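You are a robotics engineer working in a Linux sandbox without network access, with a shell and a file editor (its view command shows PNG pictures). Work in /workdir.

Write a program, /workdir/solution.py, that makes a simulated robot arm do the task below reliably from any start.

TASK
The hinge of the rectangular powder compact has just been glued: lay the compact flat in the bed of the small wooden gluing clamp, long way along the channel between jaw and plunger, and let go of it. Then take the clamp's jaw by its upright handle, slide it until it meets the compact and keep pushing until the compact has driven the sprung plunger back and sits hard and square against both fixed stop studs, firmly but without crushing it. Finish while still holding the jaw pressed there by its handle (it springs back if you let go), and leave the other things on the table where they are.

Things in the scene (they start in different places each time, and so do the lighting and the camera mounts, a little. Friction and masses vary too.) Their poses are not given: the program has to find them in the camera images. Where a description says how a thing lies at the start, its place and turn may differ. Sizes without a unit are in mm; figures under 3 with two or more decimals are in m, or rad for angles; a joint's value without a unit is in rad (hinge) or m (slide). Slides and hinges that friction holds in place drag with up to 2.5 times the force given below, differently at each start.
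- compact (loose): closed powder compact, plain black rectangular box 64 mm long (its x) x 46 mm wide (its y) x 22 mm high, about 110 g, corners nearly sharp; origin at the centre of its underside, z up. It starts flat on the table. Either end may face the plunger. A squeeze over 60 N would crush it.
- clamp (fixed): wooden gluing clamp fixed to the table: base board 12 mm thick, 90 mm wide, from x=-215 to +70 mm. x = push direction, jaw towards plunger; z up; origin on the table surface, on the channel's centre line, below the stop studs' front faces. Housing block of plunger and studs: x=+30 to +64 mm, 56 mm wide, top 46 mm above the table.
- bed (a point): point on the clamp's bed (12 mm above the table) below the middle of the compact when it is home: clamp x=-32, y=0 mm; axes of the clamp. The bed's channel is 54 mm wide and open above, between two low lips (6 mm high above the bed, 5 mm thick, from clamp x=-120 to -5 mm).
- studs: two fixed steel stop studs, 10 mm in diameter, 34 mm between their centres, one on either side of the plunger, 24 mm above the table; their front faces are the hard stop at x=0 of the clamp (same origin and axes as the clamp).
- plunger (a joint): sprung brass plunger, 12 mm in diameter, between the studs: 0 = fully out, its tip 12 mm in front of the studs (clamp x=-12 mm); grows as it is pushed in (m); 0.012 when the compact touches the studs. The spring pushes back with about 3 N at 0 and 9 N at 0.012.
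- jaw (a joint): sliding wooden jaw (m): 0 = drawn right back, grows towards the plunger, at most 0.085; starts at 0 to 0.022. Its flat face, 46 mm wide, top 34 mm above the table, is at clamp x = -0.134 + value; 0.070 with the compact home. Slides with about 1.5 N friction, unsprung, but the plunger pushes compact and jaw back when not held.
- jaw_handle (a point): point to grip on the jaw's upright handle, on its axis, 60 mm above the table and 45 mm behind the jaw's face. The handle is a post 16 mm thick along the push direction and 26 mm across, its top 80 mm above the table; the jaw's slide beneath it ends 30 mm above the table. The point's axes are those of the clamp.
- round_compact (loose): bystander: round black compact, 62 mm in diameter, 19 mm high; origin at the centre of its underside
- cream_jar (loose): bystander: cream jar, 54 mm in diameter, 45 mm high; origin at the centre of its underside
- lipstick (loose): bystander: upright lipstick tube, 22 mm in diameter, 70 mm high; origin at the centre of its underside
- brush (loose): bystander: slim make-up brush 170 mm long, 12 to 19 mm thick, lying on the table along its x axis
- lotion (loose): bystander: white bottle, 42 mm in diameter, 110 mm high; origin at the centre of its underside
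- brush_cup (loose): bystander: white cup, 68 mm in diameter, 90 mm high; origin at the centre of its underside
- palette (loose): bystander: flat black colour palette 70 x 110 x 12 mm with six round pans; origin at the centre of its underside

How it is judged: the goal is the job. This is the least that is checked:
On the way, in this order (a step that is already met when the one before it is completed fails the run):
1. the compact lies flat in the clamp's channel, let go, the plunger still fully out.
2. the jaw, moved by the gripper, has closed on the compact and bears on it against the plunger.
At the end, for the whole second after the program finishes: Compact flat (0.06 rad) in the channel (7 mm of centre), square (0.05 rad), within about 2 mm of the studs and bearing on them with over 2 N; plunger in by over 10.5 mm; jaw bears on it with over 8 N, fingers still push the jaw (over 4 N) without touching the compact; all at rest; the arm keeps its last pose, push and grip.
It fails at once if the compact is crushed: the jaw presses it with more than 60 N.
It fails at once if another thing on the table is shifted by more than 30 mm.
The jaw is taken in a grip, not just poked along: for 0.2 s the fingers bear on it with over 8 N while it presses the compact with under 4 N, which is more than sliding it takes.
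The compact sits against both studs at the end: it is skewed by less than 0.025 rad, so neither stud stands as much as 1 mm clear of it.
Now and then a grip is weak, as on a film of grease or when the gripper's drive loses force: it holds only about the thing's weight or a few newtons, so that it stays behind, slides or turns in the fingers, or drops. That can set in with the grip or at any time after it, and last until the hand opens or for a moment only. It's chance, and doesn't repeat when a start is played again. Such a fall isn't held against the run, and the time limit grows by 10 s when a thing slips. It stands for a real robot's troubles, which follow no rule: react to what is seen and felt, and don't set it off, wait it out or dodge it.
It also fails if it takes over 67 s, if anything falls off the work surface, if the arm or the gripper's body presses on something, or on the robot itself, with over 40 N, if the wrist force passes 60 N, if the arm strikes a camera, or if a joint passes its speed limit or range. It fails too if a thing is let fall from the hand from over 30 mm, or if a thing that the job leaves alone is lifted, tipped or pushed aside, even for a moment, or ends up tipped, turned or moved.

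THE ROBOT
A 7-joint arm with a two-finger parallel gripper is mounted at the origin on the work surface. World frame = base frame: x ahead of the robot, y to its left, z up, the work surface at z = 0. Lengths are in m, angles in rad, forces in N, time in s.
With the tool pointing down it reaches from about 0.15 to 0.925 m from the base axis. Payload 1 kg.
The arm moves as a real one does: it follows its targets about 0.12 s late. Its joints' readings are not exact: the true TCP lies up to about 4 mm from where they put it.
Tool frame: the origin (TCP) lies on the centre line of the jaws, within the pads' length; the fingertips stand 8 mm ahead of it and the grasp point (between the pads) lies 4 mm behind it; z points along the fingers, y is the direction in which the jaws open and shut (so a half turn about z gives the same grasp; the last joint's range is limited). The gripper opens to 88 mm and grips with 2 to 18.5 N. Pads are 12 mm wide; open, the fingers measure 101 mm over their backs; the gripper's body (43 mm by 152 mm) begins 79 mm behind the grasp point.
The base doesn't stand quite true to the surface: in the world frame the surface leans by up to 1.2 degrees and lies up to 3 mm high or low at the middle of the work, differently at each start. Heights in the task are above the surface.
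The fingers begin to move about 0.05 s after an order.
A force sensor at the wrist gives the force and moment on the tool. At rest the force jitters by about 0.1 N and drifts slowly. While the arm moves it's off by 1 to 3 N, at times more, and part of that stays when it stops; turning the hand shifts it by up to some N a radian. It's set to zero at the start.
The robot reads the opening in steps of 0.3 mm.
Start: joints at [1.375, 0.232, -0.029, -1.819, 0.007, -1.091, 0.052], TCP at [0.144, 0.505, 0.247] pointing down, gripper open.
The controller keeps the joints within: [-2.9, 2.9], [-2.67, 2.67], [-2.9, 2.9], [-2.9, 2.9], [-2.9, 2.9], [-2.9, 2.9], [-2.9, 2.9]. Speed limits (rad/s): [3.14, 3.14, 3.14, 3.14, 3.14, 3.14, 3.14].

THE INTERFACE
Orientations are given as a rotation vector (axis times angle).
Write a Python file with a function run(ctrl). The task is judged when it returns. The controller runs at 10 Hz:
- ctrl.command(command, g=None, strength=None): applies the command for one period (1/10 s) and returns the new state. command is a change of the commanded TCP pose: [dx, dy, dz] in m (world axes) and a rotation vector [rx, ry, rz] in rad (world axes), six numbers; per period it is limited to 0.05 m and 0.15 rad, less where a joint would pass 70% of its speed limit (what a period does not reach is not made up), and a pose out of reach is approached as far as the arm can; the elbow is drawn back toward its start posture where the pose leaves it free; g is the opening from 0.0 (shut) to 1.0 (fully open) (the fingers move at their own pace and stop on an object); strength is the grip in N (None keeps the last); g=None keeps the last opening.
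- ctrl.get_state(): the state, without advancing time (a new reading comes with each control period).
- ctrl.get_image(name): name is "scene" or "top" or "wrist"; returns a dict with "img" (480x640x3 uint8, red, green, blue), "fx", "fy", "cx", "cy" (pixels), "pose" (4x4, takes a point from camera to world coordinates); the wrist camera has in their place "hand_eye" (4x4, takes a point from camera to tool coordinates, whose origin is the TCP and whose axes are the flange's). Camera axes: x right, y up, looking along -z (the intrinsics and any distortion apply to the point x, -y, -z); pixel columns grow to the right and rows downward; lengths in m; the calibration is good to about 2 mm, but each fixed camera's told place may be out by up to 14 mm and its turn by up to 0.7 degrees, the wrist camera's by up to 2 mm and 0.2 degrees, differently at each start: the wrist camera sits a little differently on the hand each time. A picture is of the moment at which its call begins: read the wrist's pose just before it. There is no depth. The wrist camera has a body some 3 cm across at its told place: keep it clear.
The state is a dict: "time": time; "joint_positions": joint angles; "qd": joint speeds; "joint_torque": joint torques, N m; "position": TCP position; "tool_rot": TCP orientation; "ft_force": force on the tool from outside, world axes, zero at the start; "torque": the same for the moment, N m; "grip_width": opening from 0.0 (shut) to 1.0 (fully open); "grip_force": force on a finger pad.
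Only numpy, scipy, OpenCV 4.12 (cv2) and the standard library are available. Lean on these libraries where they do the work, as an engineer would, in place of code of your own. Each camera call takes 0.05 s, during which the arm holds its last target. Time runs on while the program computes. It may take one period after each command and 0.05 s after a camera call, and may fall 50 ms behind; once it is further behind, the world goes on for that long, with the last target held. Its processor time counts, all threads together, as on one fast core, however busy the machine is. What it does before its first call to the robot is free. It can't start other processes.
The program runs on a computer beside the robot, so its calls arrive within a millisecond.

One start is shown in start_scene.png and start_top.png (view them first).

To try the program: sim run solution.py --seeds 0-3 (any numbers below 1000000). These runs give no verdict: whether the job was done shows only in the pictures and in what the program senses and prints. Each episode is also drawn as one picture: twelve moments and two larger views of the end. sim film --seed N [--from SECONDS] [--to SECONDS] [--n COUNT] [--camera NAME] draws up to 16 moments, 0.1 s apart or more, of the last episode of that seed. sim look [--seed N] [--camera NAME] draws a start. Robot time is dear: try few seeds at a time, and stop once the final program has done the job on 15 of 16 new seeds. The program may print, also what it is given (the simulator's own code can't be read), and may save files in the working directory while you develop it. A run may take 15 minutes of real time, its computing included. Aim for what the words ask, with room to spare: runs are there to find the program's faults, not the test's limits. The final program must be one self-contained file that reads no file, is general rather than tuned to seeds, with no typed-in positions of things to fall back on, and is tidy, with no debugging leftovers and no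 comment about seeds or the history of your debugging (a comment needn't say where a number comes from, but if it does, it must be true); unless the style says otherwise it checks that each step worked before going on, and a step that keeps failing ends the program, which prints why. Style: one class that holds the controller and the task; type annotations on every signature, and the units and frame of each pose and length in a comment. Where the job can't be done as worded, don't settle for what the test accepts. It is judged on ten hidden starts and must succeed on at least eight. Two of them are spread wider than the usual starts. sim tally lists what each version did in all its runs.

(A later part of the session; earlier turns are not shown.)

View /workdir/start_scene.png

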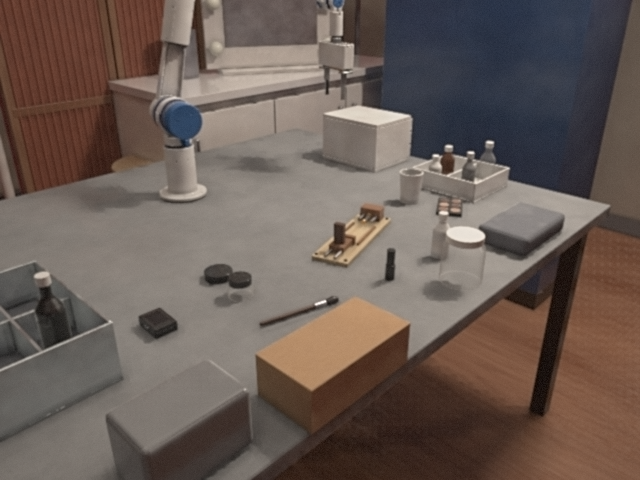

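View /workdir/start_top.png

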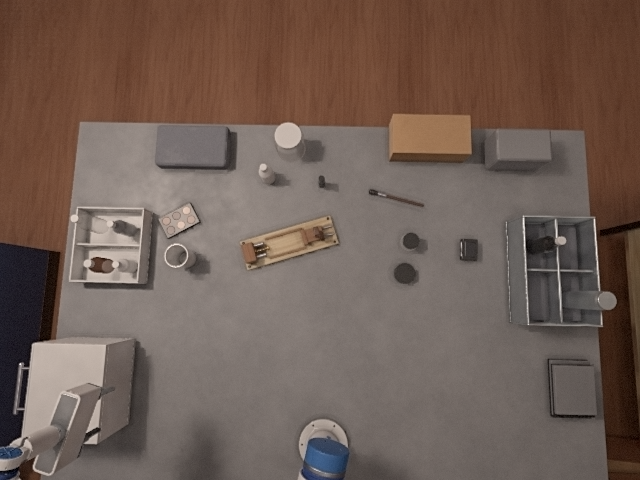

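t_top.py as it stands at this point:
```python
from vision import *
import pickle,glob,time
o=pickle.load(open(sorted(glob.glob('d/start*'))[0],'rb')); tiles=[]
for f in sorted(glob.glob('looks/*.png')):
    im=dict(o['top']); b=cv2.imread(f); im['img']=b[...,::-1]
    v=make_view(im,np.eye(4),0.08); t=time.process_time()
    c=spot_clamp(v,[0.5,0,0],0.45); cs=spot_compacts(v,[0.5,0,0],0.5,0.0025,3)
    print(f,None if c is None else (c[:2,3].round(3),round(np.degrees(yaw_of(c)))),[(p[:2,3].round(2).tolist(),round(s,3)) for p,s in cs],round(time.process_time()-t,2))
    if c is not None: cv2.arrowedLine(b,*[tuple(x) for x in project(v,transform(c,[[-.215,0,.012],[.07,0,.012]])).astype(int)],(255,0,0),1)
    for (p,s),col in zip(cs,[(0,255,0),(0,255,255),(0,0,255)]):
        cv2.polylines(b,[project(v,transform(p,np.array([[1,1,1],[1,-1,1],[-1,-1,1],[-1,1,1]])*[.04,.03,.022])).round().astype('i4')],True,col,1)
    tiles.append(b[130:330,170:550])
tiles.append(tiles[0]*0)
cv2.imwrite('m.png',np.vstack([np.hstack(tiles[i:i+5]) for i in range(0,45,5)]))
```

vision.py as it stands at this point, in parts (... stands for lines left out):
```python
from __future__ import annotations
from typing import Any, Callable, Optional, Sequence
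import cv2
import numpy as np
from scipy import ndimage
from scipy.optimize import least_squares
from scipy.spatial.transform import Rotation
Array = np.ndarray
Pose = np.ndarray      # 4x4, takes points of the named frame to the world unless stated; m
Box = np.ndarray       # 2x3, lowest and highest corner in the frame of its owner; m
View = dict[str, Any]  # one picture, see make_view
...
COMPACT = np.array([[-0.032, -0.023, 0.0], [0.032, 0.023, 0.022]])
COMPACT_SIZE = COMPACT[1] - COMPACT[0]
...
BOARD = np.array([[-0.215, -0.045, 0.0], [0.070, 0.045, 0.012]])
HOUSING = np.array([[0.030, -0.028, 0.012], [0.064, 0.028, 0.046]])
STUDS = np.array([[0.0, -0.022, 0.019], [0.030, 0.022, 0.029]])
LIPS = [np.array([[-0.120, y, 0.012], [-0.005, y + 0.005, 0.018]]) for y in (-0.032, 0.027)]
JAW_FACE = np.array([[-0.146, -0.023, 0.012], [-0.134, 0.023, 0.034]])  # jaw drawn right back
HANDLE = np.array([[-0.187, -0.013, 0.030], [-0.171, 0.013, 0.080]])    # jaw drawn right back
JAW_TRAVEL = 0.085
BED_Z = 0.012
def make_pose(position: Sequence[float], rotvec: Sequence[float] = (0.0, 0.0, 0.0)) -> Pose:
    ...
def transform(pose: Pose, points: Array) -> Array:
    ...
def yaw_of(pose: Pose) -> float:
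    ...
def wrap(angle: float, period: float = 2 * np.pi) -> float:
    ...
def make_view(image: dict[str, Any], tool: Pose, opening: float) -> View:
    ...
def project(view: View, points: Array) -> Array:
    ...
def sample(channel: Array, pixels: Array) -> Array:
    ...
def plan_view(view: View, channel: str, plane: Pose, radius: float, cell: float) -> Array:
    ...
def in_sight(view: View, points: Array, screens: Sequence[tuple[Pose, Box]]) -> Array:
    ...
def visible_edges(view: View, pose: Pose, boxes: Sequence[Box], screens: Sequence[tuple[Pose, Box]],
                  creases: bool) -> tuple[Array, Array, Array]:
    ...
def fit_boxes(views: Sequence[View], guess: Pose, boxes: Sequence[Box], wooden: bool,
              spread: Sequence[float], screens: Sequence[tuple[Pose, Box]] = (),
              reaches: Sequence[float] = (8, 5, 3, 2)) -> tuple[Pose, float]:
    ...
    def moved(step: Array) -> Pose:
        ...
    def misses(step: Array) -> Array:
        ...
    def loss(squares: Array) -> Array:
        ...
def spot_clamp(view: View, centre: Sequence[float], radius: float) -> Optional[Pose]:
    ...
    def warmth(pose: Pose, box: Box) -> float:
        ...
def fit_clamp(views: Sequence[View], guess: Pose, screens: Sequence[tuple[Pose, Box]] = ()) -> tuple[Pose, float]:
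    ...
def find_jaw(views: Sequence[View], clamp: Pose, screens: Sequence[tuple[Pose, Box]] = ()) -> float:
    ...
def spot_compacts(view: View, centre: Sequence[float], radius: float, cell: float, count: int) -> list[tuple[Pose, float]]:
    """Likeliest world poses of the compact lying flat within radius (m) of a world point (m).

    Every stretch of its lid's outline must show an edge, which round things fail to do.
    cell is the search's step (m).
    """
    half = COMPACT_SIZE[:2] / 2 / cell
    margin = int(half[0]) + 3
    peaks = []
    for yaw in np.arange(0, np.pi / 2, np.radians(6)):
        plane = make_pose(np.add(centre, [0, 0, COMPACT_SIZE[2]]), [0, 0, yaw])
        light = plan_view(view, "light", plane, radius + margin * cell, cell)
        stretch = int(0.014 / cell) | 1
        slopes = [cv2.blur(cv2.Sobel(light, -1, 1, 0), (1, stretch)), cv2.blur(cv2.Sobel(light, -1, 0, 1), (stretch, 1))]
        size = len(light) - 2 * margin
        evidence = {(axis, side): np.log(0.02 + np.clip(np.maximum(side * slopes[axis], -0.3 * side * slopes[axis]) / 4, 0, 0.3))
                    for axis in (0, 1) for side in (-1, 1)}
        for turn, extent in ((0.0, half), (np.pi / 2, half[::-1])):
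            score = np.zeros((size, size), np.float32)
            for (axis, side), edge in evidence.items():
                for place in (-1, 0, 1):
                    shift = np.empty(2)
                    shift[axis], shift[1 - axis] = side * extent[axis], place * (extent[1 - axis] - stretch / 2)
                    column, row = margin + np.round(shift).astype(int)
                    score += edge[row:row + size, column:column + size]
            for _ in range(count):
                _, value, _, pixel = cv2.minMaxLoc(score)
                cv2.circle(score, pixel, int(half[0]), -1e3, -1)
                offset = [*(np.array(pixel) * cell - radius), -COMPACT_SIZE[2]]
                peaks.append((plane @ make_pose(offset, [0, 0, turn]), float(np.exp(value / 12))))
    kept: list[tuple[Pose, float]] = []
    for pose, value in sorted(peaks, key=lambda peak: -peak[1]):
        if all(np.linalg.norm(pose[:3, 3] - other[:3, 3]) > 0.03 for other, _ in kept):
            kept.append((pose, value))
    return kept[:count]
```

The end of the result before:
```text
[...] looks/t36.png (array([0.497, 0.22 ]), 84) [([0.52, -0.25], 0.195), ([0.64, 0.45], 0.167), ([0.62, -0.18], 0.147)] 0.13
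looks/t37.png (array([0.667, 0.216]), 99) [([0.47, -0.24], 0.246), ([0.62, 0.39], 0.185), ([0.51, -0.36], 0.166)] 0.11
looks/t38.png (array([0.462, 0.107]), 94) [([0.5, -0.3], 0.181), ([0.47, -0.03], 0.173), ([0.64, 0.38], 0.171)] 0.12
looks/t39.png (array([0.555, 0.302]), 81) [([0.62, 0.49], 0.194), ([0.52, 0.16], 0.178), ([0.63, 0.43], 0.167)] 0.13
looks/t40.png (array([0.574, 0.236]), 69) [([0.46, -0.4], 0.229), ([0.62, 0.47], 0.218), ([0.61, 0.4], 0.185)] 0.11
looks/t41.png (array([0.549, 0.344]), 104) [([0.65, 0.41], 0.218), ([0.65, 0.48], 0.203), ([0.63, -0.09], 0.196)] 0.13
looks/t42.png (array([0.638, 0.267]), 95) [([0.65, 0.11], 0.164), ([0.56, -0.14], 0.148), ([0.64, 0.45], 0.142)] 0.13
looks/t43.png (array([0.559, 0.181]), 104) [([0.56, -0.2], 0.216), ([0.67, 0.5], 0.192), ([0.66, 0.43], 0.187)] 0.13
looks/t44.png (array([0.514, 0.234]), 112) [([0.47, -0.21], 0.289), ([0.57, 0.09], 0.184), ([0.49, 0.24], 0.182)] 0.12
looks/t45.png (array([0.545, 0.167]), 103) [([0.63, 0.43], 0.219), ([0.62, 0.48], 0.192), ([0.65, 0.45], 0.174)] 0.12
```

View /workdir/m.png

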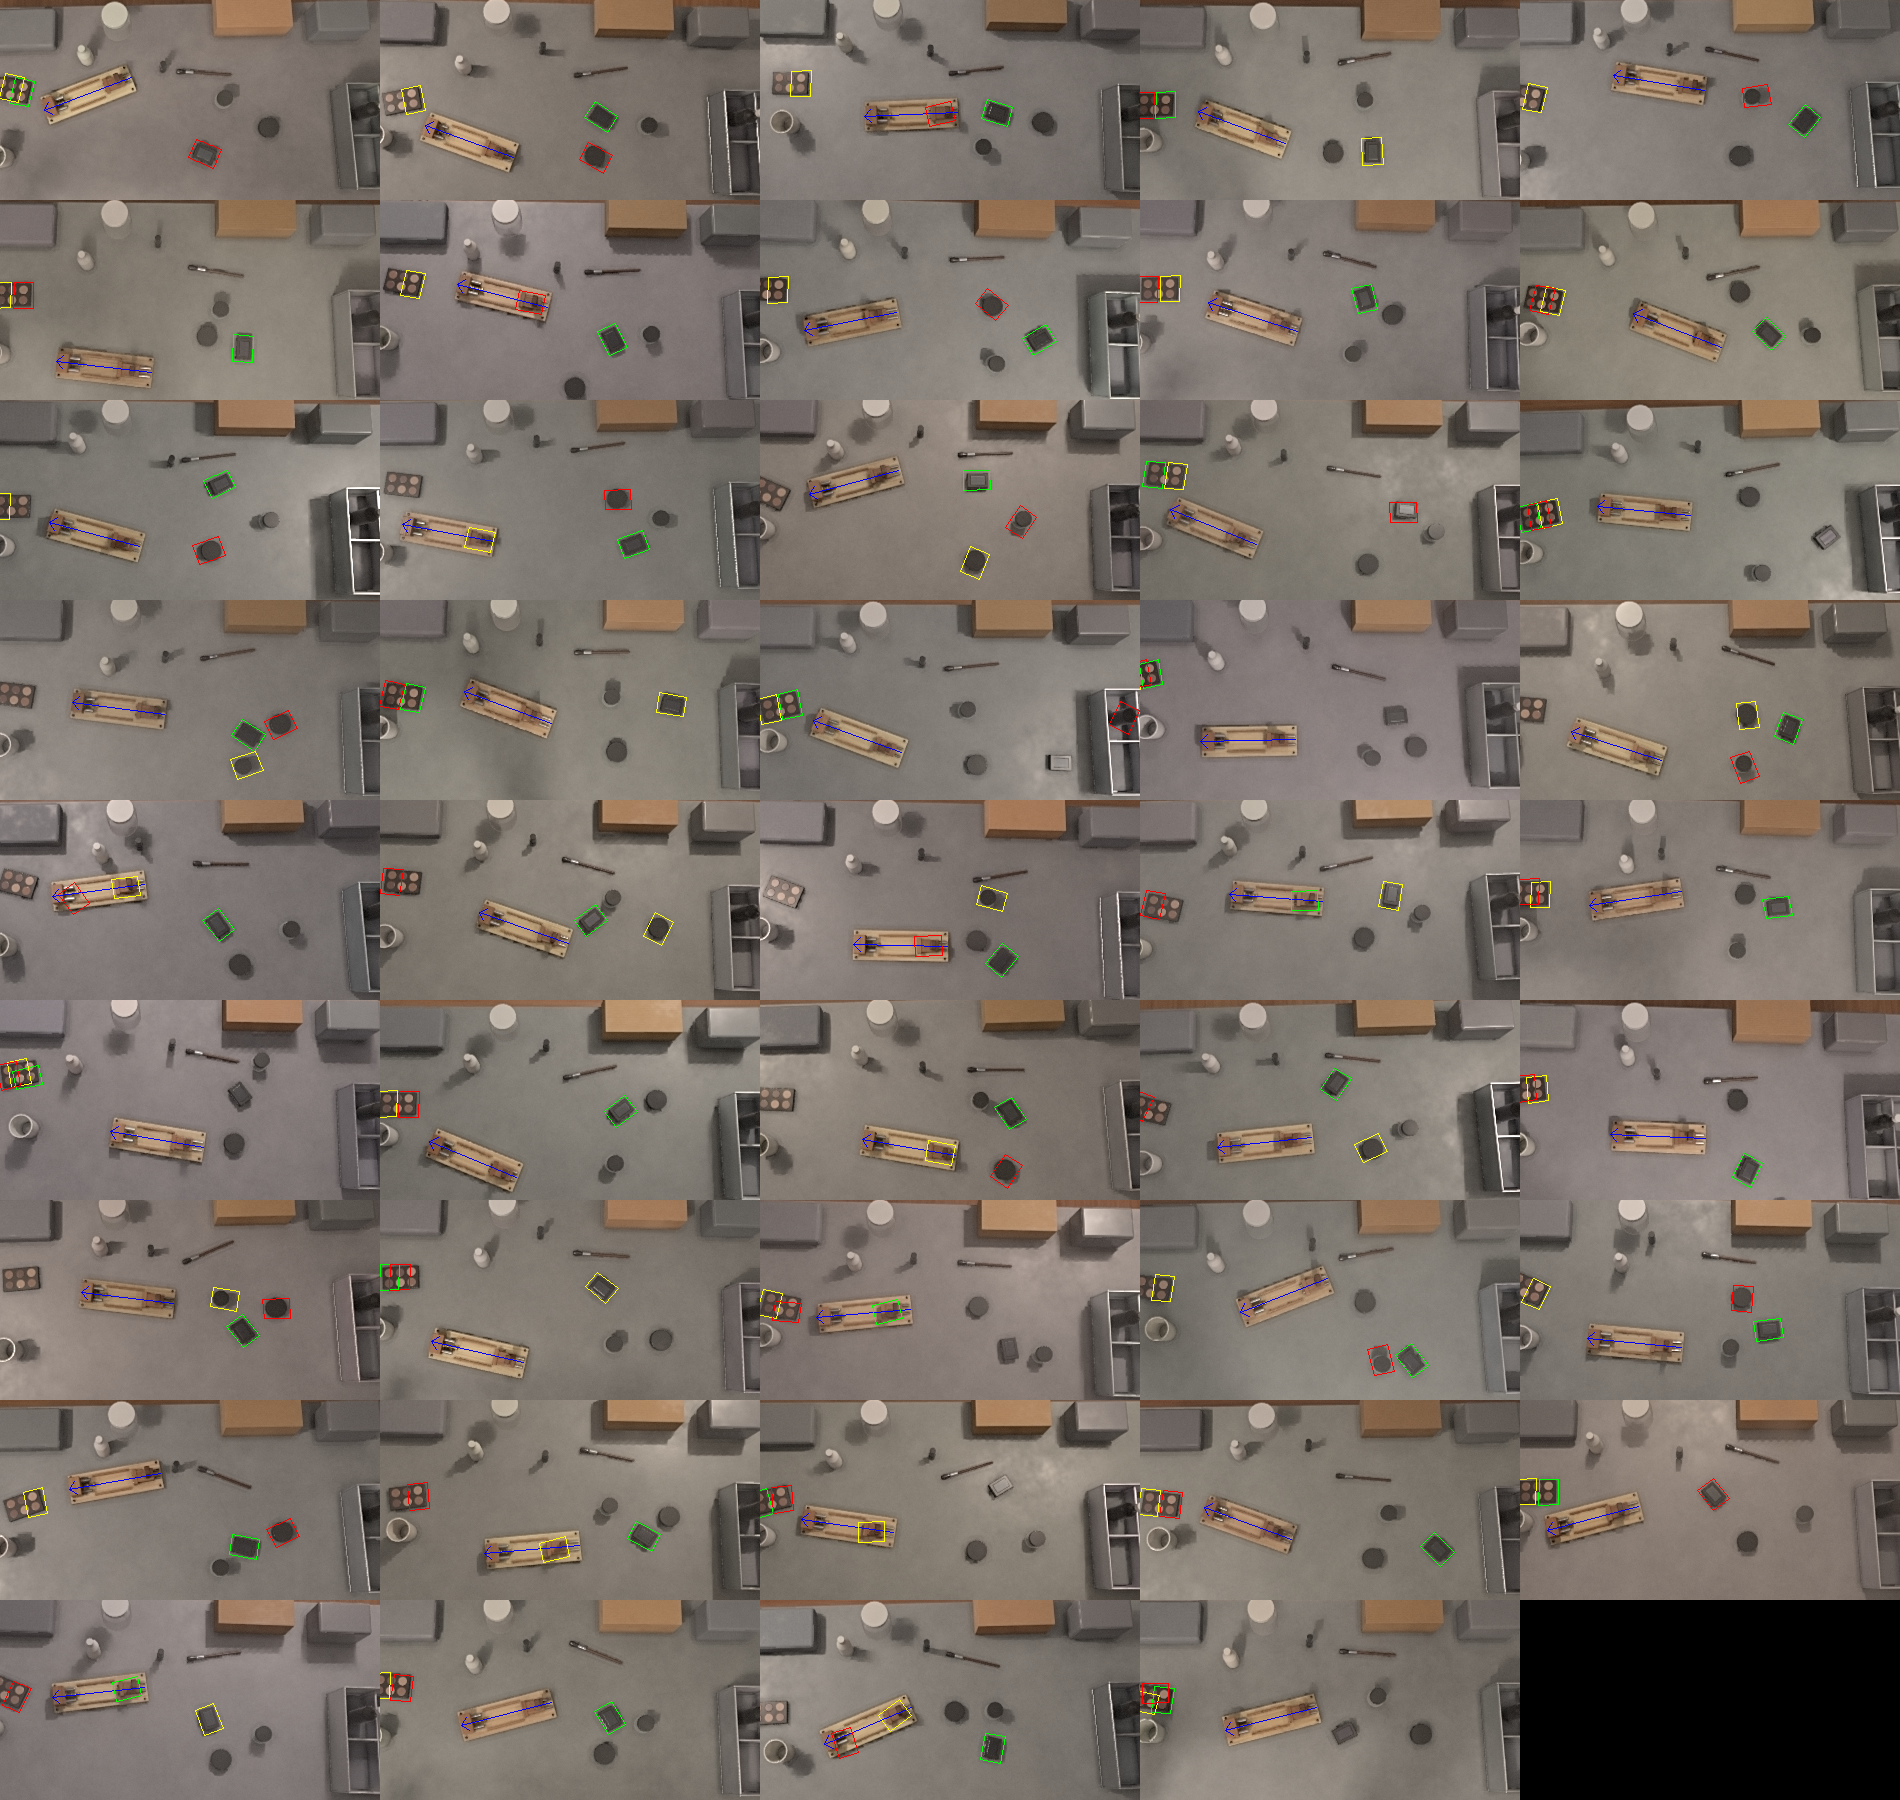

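```bash
cd /workdir; python3 - <<'E'
s=open('vision.py').read()
s=s.replace("""        stretch = int(0.014""","""        warm = plan_view(view, "warm", plane, radius + margin * cell, cell)[margin:-margin, margin:-margin]
        inner = int(0.036 / cell) | 1
        coloured = cv2.blur(np.clip(warm - np.percentile(warm[::8, ::8], 25) - 0.1, 0, 0.2), (inner, inner))
        stretch = int(0.014""")
s=s.replace("score = np.zeros((size, size), np.float32)","score = -200 * coloured")
s=s.replace("-0.3 * side","-0.6 * side")
open('vision.py','w').write(s)
E
python3 t_top.py
cat > t_w.py <<'E'
from vision import *
import pickle,glob,time
np.set_printoptions(precision=1,suppress=True)
def draw(b,v,pose,boxes,cre,col=(0,255,0),S=2):
    p,n,o=visible_edges(v,pose,boxes,(),cre)
    for q in project(v,transform(pose,p)): cv2.circle(b,tuple(np.round((q+.5)*S-.5).astype(int)),1,col,-1)
def desc(p): return np.r_[p[:3,3]*1000,np.degrees(Rotation.from_matrix(p[:3,:3]).as_euler('ZYX'))]
if __name__=='__main__':
  tiles=[]
  for f in sorted(glob.glob('d/p1*')):
    o=pickle.load(open(f,'rb')); V=[make_view(w,make_pose(w['state']['position'],w['state']['tool_rot']),w['state']['grip_width']*.088) for w in o['w']]
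    top=make_view(o['top'],np.eye(4),.08); c0=spot_clamp(top,[.5,0,0],.45); print(f,desc(c0))
    for i in (1,2,3):
        t=time.process_time()
        c=spot_clamp(V[i],transform(c0,[-.07,0,0]),.22); p,s=fit_clamp([V[i]],c); t1=time.process_time(); q=find_jaw([V[i]],p)
        print(desc(c),desc(p),round(s,2),round(q,3),round(t1-t,2),round(time.process_time()-t1,2))
        if i>1:
            b=cv2.resize(o['w'][i]['img'][...,::-1],None,fx=2,fy=2); draw(b,V[i],p,[BOARD,HOUSING,*LIPS],False); draw(b,V[i],p@make_pose([q,0,0]),[JAW_FACE,HANDLE],False,(255,0,0)); tiles.append(b[:900,450:850] if i==2 else b[:900,150:1100])
    print('all',desc(fit_clamp(V[1:4],p)[0]))
    for i in (4,5,6):
        t=time.process_time()
        for p,s in spot_compacts(V[i],[*o['w'][i]['state']['position'][:2],0],.2,.0015,3):
            r,su=fit_boxes([V[i]],p,[COMPACT],False,[.01,.01,.01,.02,.02,.2])
            print(i,round(s,3),desc(r),round(su,2))
        print(round(time.process_time()-t,2))
  cv2.imwrite('m1.png',np.vstack([np.hstack(tiles[i:i+2]) for i in (0,2)]))
E
python3 t_w.py
```

View /workdir/m.png

View /workdir/m1.png

```text
looks/t01.png (array([0.616, 0.297]), 110) [([0.45, -0.12], 0.17), ([0.46, 0.52], 0.15), ([0.53, -0.31], 0.149)] 0.2
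looks/t02.png (array([0.521, 0.293]), 69) [([0.56, -0.17], 0.264), ([0.53, 0.53], 0.193), ([0.44, -0.15], 0.171)] 0.17
looks/t03.png (array([0.571, 0.108]), 91) [([0.57, -0.22], 0.286), ([0.53, -0.36], 0.165), ([0.46, -0.19], 0.151)] 0.18
looks/t04.png (array([0.562, 0.254]), 69) [([0.46, -0.2], 0.237), ([0.46, -0.08], 0.195), ([0.63, -0.19], 0.17)] 0.19
looks/t05.png (array([0.686, 0.142]), 79) [([0.55, -0.36], 0.289), ([0.62, -0.22], 0.174), ([0.44, -0.17], 0.173)] 0.18
looks/t06.png (array([0.429, 0.252]), 82) [([0.47, -0.24], 0.205), ([0.6, -0.18], 0.146), ([-0.02, 0.05], 0.14)] 0.18
looks/t07.png (array([0.653, 0.193]), 74) [([0.49, -0.21], 0.272), ([0.49, -0.32], 0.16), ([0.35, -0.08], 0.159)] 0.17
looks/t08.png (array([0.542, 0.291]), 100) [([0.49, -0.34], 0.257), ([0.6, -0.21], 0.196), ([0.43, -0.21], 0.181)] 0.17
looks/t10.png (array([0.592, 0.221]), 71) [([0.62, -0.19], 0.239), ([0.57, -0.27], 0.15), ([0.46, -0.15], 0.141)] 0.2
looks/t11.png (array([0.551, 0.087]), 68) [([0.51, -0.26], 0.277), ([0.51, -0.38], 0.196), ([0.64, -0.17], 0.177)] 0.18
looks/t12.png (array([0.536, 0.279]), 74) [([0.66, -0.17], 0.266), ([0.51, -0.62], 0.195), ([0.61, -0.62], 0.188)] 0.17
looks/t13.png (array([0.536, 0.36 ]), 78) [([0.48, -0.27], 0.257), ([0.61, -0.23], 0.159), ([0.55, -0.37], 0.155)] 0.18
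looks/t14.png (array([0.66, 0.28]), 104) [([0.68, -0.16], 0.229), ([0.43, -0.15], 0.186), ([0.54, -0.29], 0.181)] 0.18
looks/t15.png (array([0.568, 0.34 ]), 67) [([0.57, -0.3], 0.183), ([0.61, -0.66], 0.148), ([0.42, -0.19], 0.142)] 0.19
looks/t16.png (array([0.593, 0.192]), 83) [([0.49, -0.42], 0.204), ([0.5, -0.62], 0.172), ([0.4, -0.22], 0.172)] 0.19
looks/t17.png (array([0.605, 0.208]), 82) [([0.5, -0.25], 0.228), ([0.53, -0.35], 0.162), ([0.42, -0.24], 0.161)] 0.16
looks/t18.png (array([0.624, 0.175]), 68) [([0.59, -0.39], 0.204), ([0.64, -0.21], 0.185), ([0.46, -0.21], 0.167)] 0.18
looks/t19.png (array([0.535, 0.267]), 69) [([0.55, -0.6], 0.182), ([0.5, -0.58], 0.177), ([0.47, -0.63], 0.175)] 0.2
looks/t20.png (array([0.497, 0.24 ]), 90) [([0.55, 0.48], 0.159), ([0.56, -0.28], 0.155), ([0.45, -0.19], 0.148)] 0.18
looks/t21.png (array([0.504, 0.272]), 71) [([0.52, -0.31], 0.251), ([0.57, -0.19], 0.195), ([0.41, -0.18], 0.181)] 0.19
looks/t22.png (array([0.644, 0.269]), 96) [([0.54, -0.17], 0.25), ([0.49, 0.51], 0.17), ([0.51, -0.39], 0.153)] 0.19
looks/t23.png (array([0.557, 0.128]), 70) [([0.52, -0.34], 0.219), ([0.55, -0.14], 0.215), ([0.61, -0.21], 0.161)] 0.18
looks/t24.png (array([0.484, 0.142]), 88) [([0.43, -0.23], 0.243), ([0.53, 0.5], 0.177), ([0.62, -0.21], 0.167)] 0.17
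looks/t25.png (array([0.632, 0.154]), 84) [([0.62, -0.27], 0.162), ([0.49, -0.18], 0.145), ([0.56, -0.35], 0.138)] 0.18
looks/t26.png (array([0.615, 0.215]), 98) [([0.59, -0.28], 0.228), ([0.48, -0.16], 0.169), ([0.63, -0.19], 0.146)] 0.19
looks/t27.png (array([0.51 , 0.091]), 79) [([0.63, -0.24], 0.19), ([0.54, 0.43], 0.145), ([0.48, -0.21], 0.145)] 0.19
looks/t28.png (array([0.469, 0.28 ]), 67) [([0.58, -0.23], 0.218), ([0.61, -0.34], 0.177), ([0.52, 0.49], 0.152)] 0.18
looks/t29.png (array([0.487, 0.115]), 80) [([0.57, -0.26], 0.257), ([0.4, -0.24], 0.17), ([0.61, -0.18], 0.165)] 0.16
looks/t30.png (array([0.483, 0.19 ]), 95) [([0.66, -0.1], 0.217), ([0.47, -0.2], 0.188), ([0.51, -0.61], 0.177)] 0.19
looks/t31.png (array([0.511, 0.149]), 86) [([0.4, -0.19], 0.248), ([0.61, -0.16], 0.185), ([0.28, -0.29], 0.184)] 0.17
looks/t32.png (array([0.637, 0.181]), 82) [([0.52, -0.24], 0.296), ([0.58, -0.34], 0.203), ([0.62, -0.19], 0.202)] 0.18
looks/t33.png (array([0.48, 0.27]), 76) [([0.65, -0.18], 0.197), ([0.49, -0.22], 0.171), ([0.54, 0.52], 0.143)] 0.17
looks/t34.png (array([0.574, 0.253]), 94) [([0.46, -0.25], 0.158), ([0.44, -0.35], 0.139), ([0.52, 0.48], 0.138)] 0.19
looks/t35.png (array([0.608, 0.124]), 110) [([0.43, -0.32], 0.166), ([0.43, -0.23], 0.149), ([0.61, -0.18], 0.119)] 0.17
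looks/t36.png (array([0.497, 0.22 ]), 84) [([0.52, -0.25], 0.195), ([0.62, -0.18], 0.148), ([0.51, 0.49], 0.147)] 0.19
looks/t37.png (array([0.667, 0.216]), 99) [([0.47, -0.24], 0.246), ([0.51, -0.36], 0.168), ([-0.01, -0.02], 0.164)] 0.18
looks/t38.png (array([0.462, 0.107]), 94) [([0.51, -0.3], 0.195), ([0.56, -0.38], 0.145), ([0.46, -0.65], 0.135)] 0.17
looks/t39.png (array([0.555, 0.302]), 81) [([0.61, -0.63], 0.193), ([0.55, -0.58], 0.161), ([0.46, -0.15], 0.159)] 0.19
looks/t40.png (array([0.574, 0.236]), 69) [([0.46, -0.4], 0.229), ([0.03, 0.01], 0.161), ([0.57, -0.27], 0.153)] 0.17
looks/t41.png (array([0.549, 0.344]), 104) [([0.63, -0.09], 0.196), ([0.48, -0.19], 0.161), ([0.56, -0.36], 0.129)] 0.18
looks/t42.png (array([0.638, 0.267]), 95) [([0.56, -0.14], 0.149), ([0.55, 0.55], 0.145), ([0.5, -0.29], 0.14)] 0.18
looks/t43.png (array([0.559, 0.181]), 104) [([0.56, -0.2], 0.216), ([0.55, -0.31], 0.16), ([0.45, -0.18], 0.15)] 0.16
looks/t44.png (array([0.514, 0.234]), 112) [([0.47, -0.21], 0.289), ([0.57, -0.23], 0.161), ([0.57, -0.1], 0.16)] 0.16
looks/t45.png (array([0.545, 0.167]), 103) [([0.5, -0.35], 0.156), ([0.51, -0.12], 0.146), ([0.63, -0.23], 0.124)] 0.16
d/p1_1799216597266.pkl [431.7 217.2   0.   84.4   0.    0. ]
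[437.8 221.5   0.   83.7   0.    0. ] [437.9 223.3  14.6  83.7  -1.1   0.3] 0.75 0.022 0.05 0.05
[437.5 217.3   0.   83.7   0.    0. ] [437.6 220.4  12.2  83.6   0.    0.4] 0.78 0.025 0.04 0.06
[436.1 232.5   0.   83.8   0.    0. ] [436.5 223.7   6.7  83.7   0.4   0.5] 0.93 0.022 0.04 0.05
all [437.6 221.1  11.5  83.6   0.1   0.4]
4 0.251 [ 485.6 -263.2   -2.   176.3    1.1    1.1] 0.96
4 0.126 [ 526.7 -153.   -11.9   83.9   -0.3    0.4] 0.58
4 0.117 [ 424.4 -237.7    0.3   -2.1   -0.    -0. ] 0.18
0.16
5 0.219 [ 487.2 -260.6   -5.3  175.2    1.3    1.4] 0.92
5 0.15 [ 521.5 -153.7   -8.6  169.3   -0.4   -0.8] 0.53
5 0.101 [ 598.6 -186.     6.6  144.7   -0.2   -0.1] 0.3
0.17
6 0.207 [ 509.4 -264.7   -9.4  175.7    0.4    2. ] 0.55
6 0.18 [ 482.6 -261.9   -1.9  175.8   -0.3    2.1] 0.94
6 0.137 [ 592.7 -184.5   18.6  139.5   -1.     0.3] 0.44
0.17
d/p1_1799216608837.pkl [616.5 296.5   0.  110.2   0.    0. ]
[631.3 274.    0.  110.1   0.    0. ] [628.8 280.6   9.8 110.2  -2.3   0.1] 0.8 0.009 0.04 0.05
[634.7 265.1   0.  110.1   0.    0. ] [633.4 267.6   6.8 109.9  -0.2   0.2] 0.69 0.025 0.04 0.04
[627.  288.8   0.  110.    0.    0. ] [627.5 285.3  -0.4 110.    0.7   0.1] 0.79 0.006 0.04 0.05
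all [629.2 281.1   3.5 109.9  -0.3   0.5]
4 0.158 [ 498.5 -174.9   -6.   133.1    0.    -0.6] 0.28
4 0.156 [ 466.2 -149.6    2.2  145.6    0.3   -0.5] 0.73
4 0.114 [ 490.  -124.6    0.   108.     0.     0. ] 0.0
0.14
5 0.178 [ 460.7 -135.2   -1.8   64.     0.5   -1.3] 0.83
5 0.099 [ 527.7 -338.3  -21.8   38.4   -0.2   -0.3] 0.35
5 0.09 [393.1   7.4  -0.6 115.1  -0.    0. ] 0.03
0.16
6 0.203 [ 460.7 -134.     0.    66.     0.     0. ] 0.0
6 0.199 [ 485.9 -147.4   -6.6   63.1   -0.2   -0. ] 0.48
6 0.131 [ 532.3 -343.9  -23.2   84.5    0.5    0.1] 0.41
0.14
d/p1_1799216619501.pkl [556.1 104.2   0.   93.8   0.    0. ]
[558.9 110.2   0.   93.1   0.    0. ] [558.4 115.4   4.2  92.9  -1.4  -0.2] 0.79 0.002 0.04 0.05
Traceback (most recent call last):
  File "/workdir/t_w.py", line 15, in <module>
    c=spot_clamp(V[i],transform(c0,[-.07,0,0]),.22); p,s=fit_clamp([V[i]],c); t1=time.process_time(); q=find_jaw([V[i]],p)
                                                         ~~~~~~~~~^^^^^^^^^^
  File "/workdir/vision.py", line 217, in fit_clamp
    level = make_pose(guess[:3, 3], [0, 0, yaw_of(guess)])
                      ~~~~~^^^^^^^
TypeError: 'NoneType' object is not subscriptable
```

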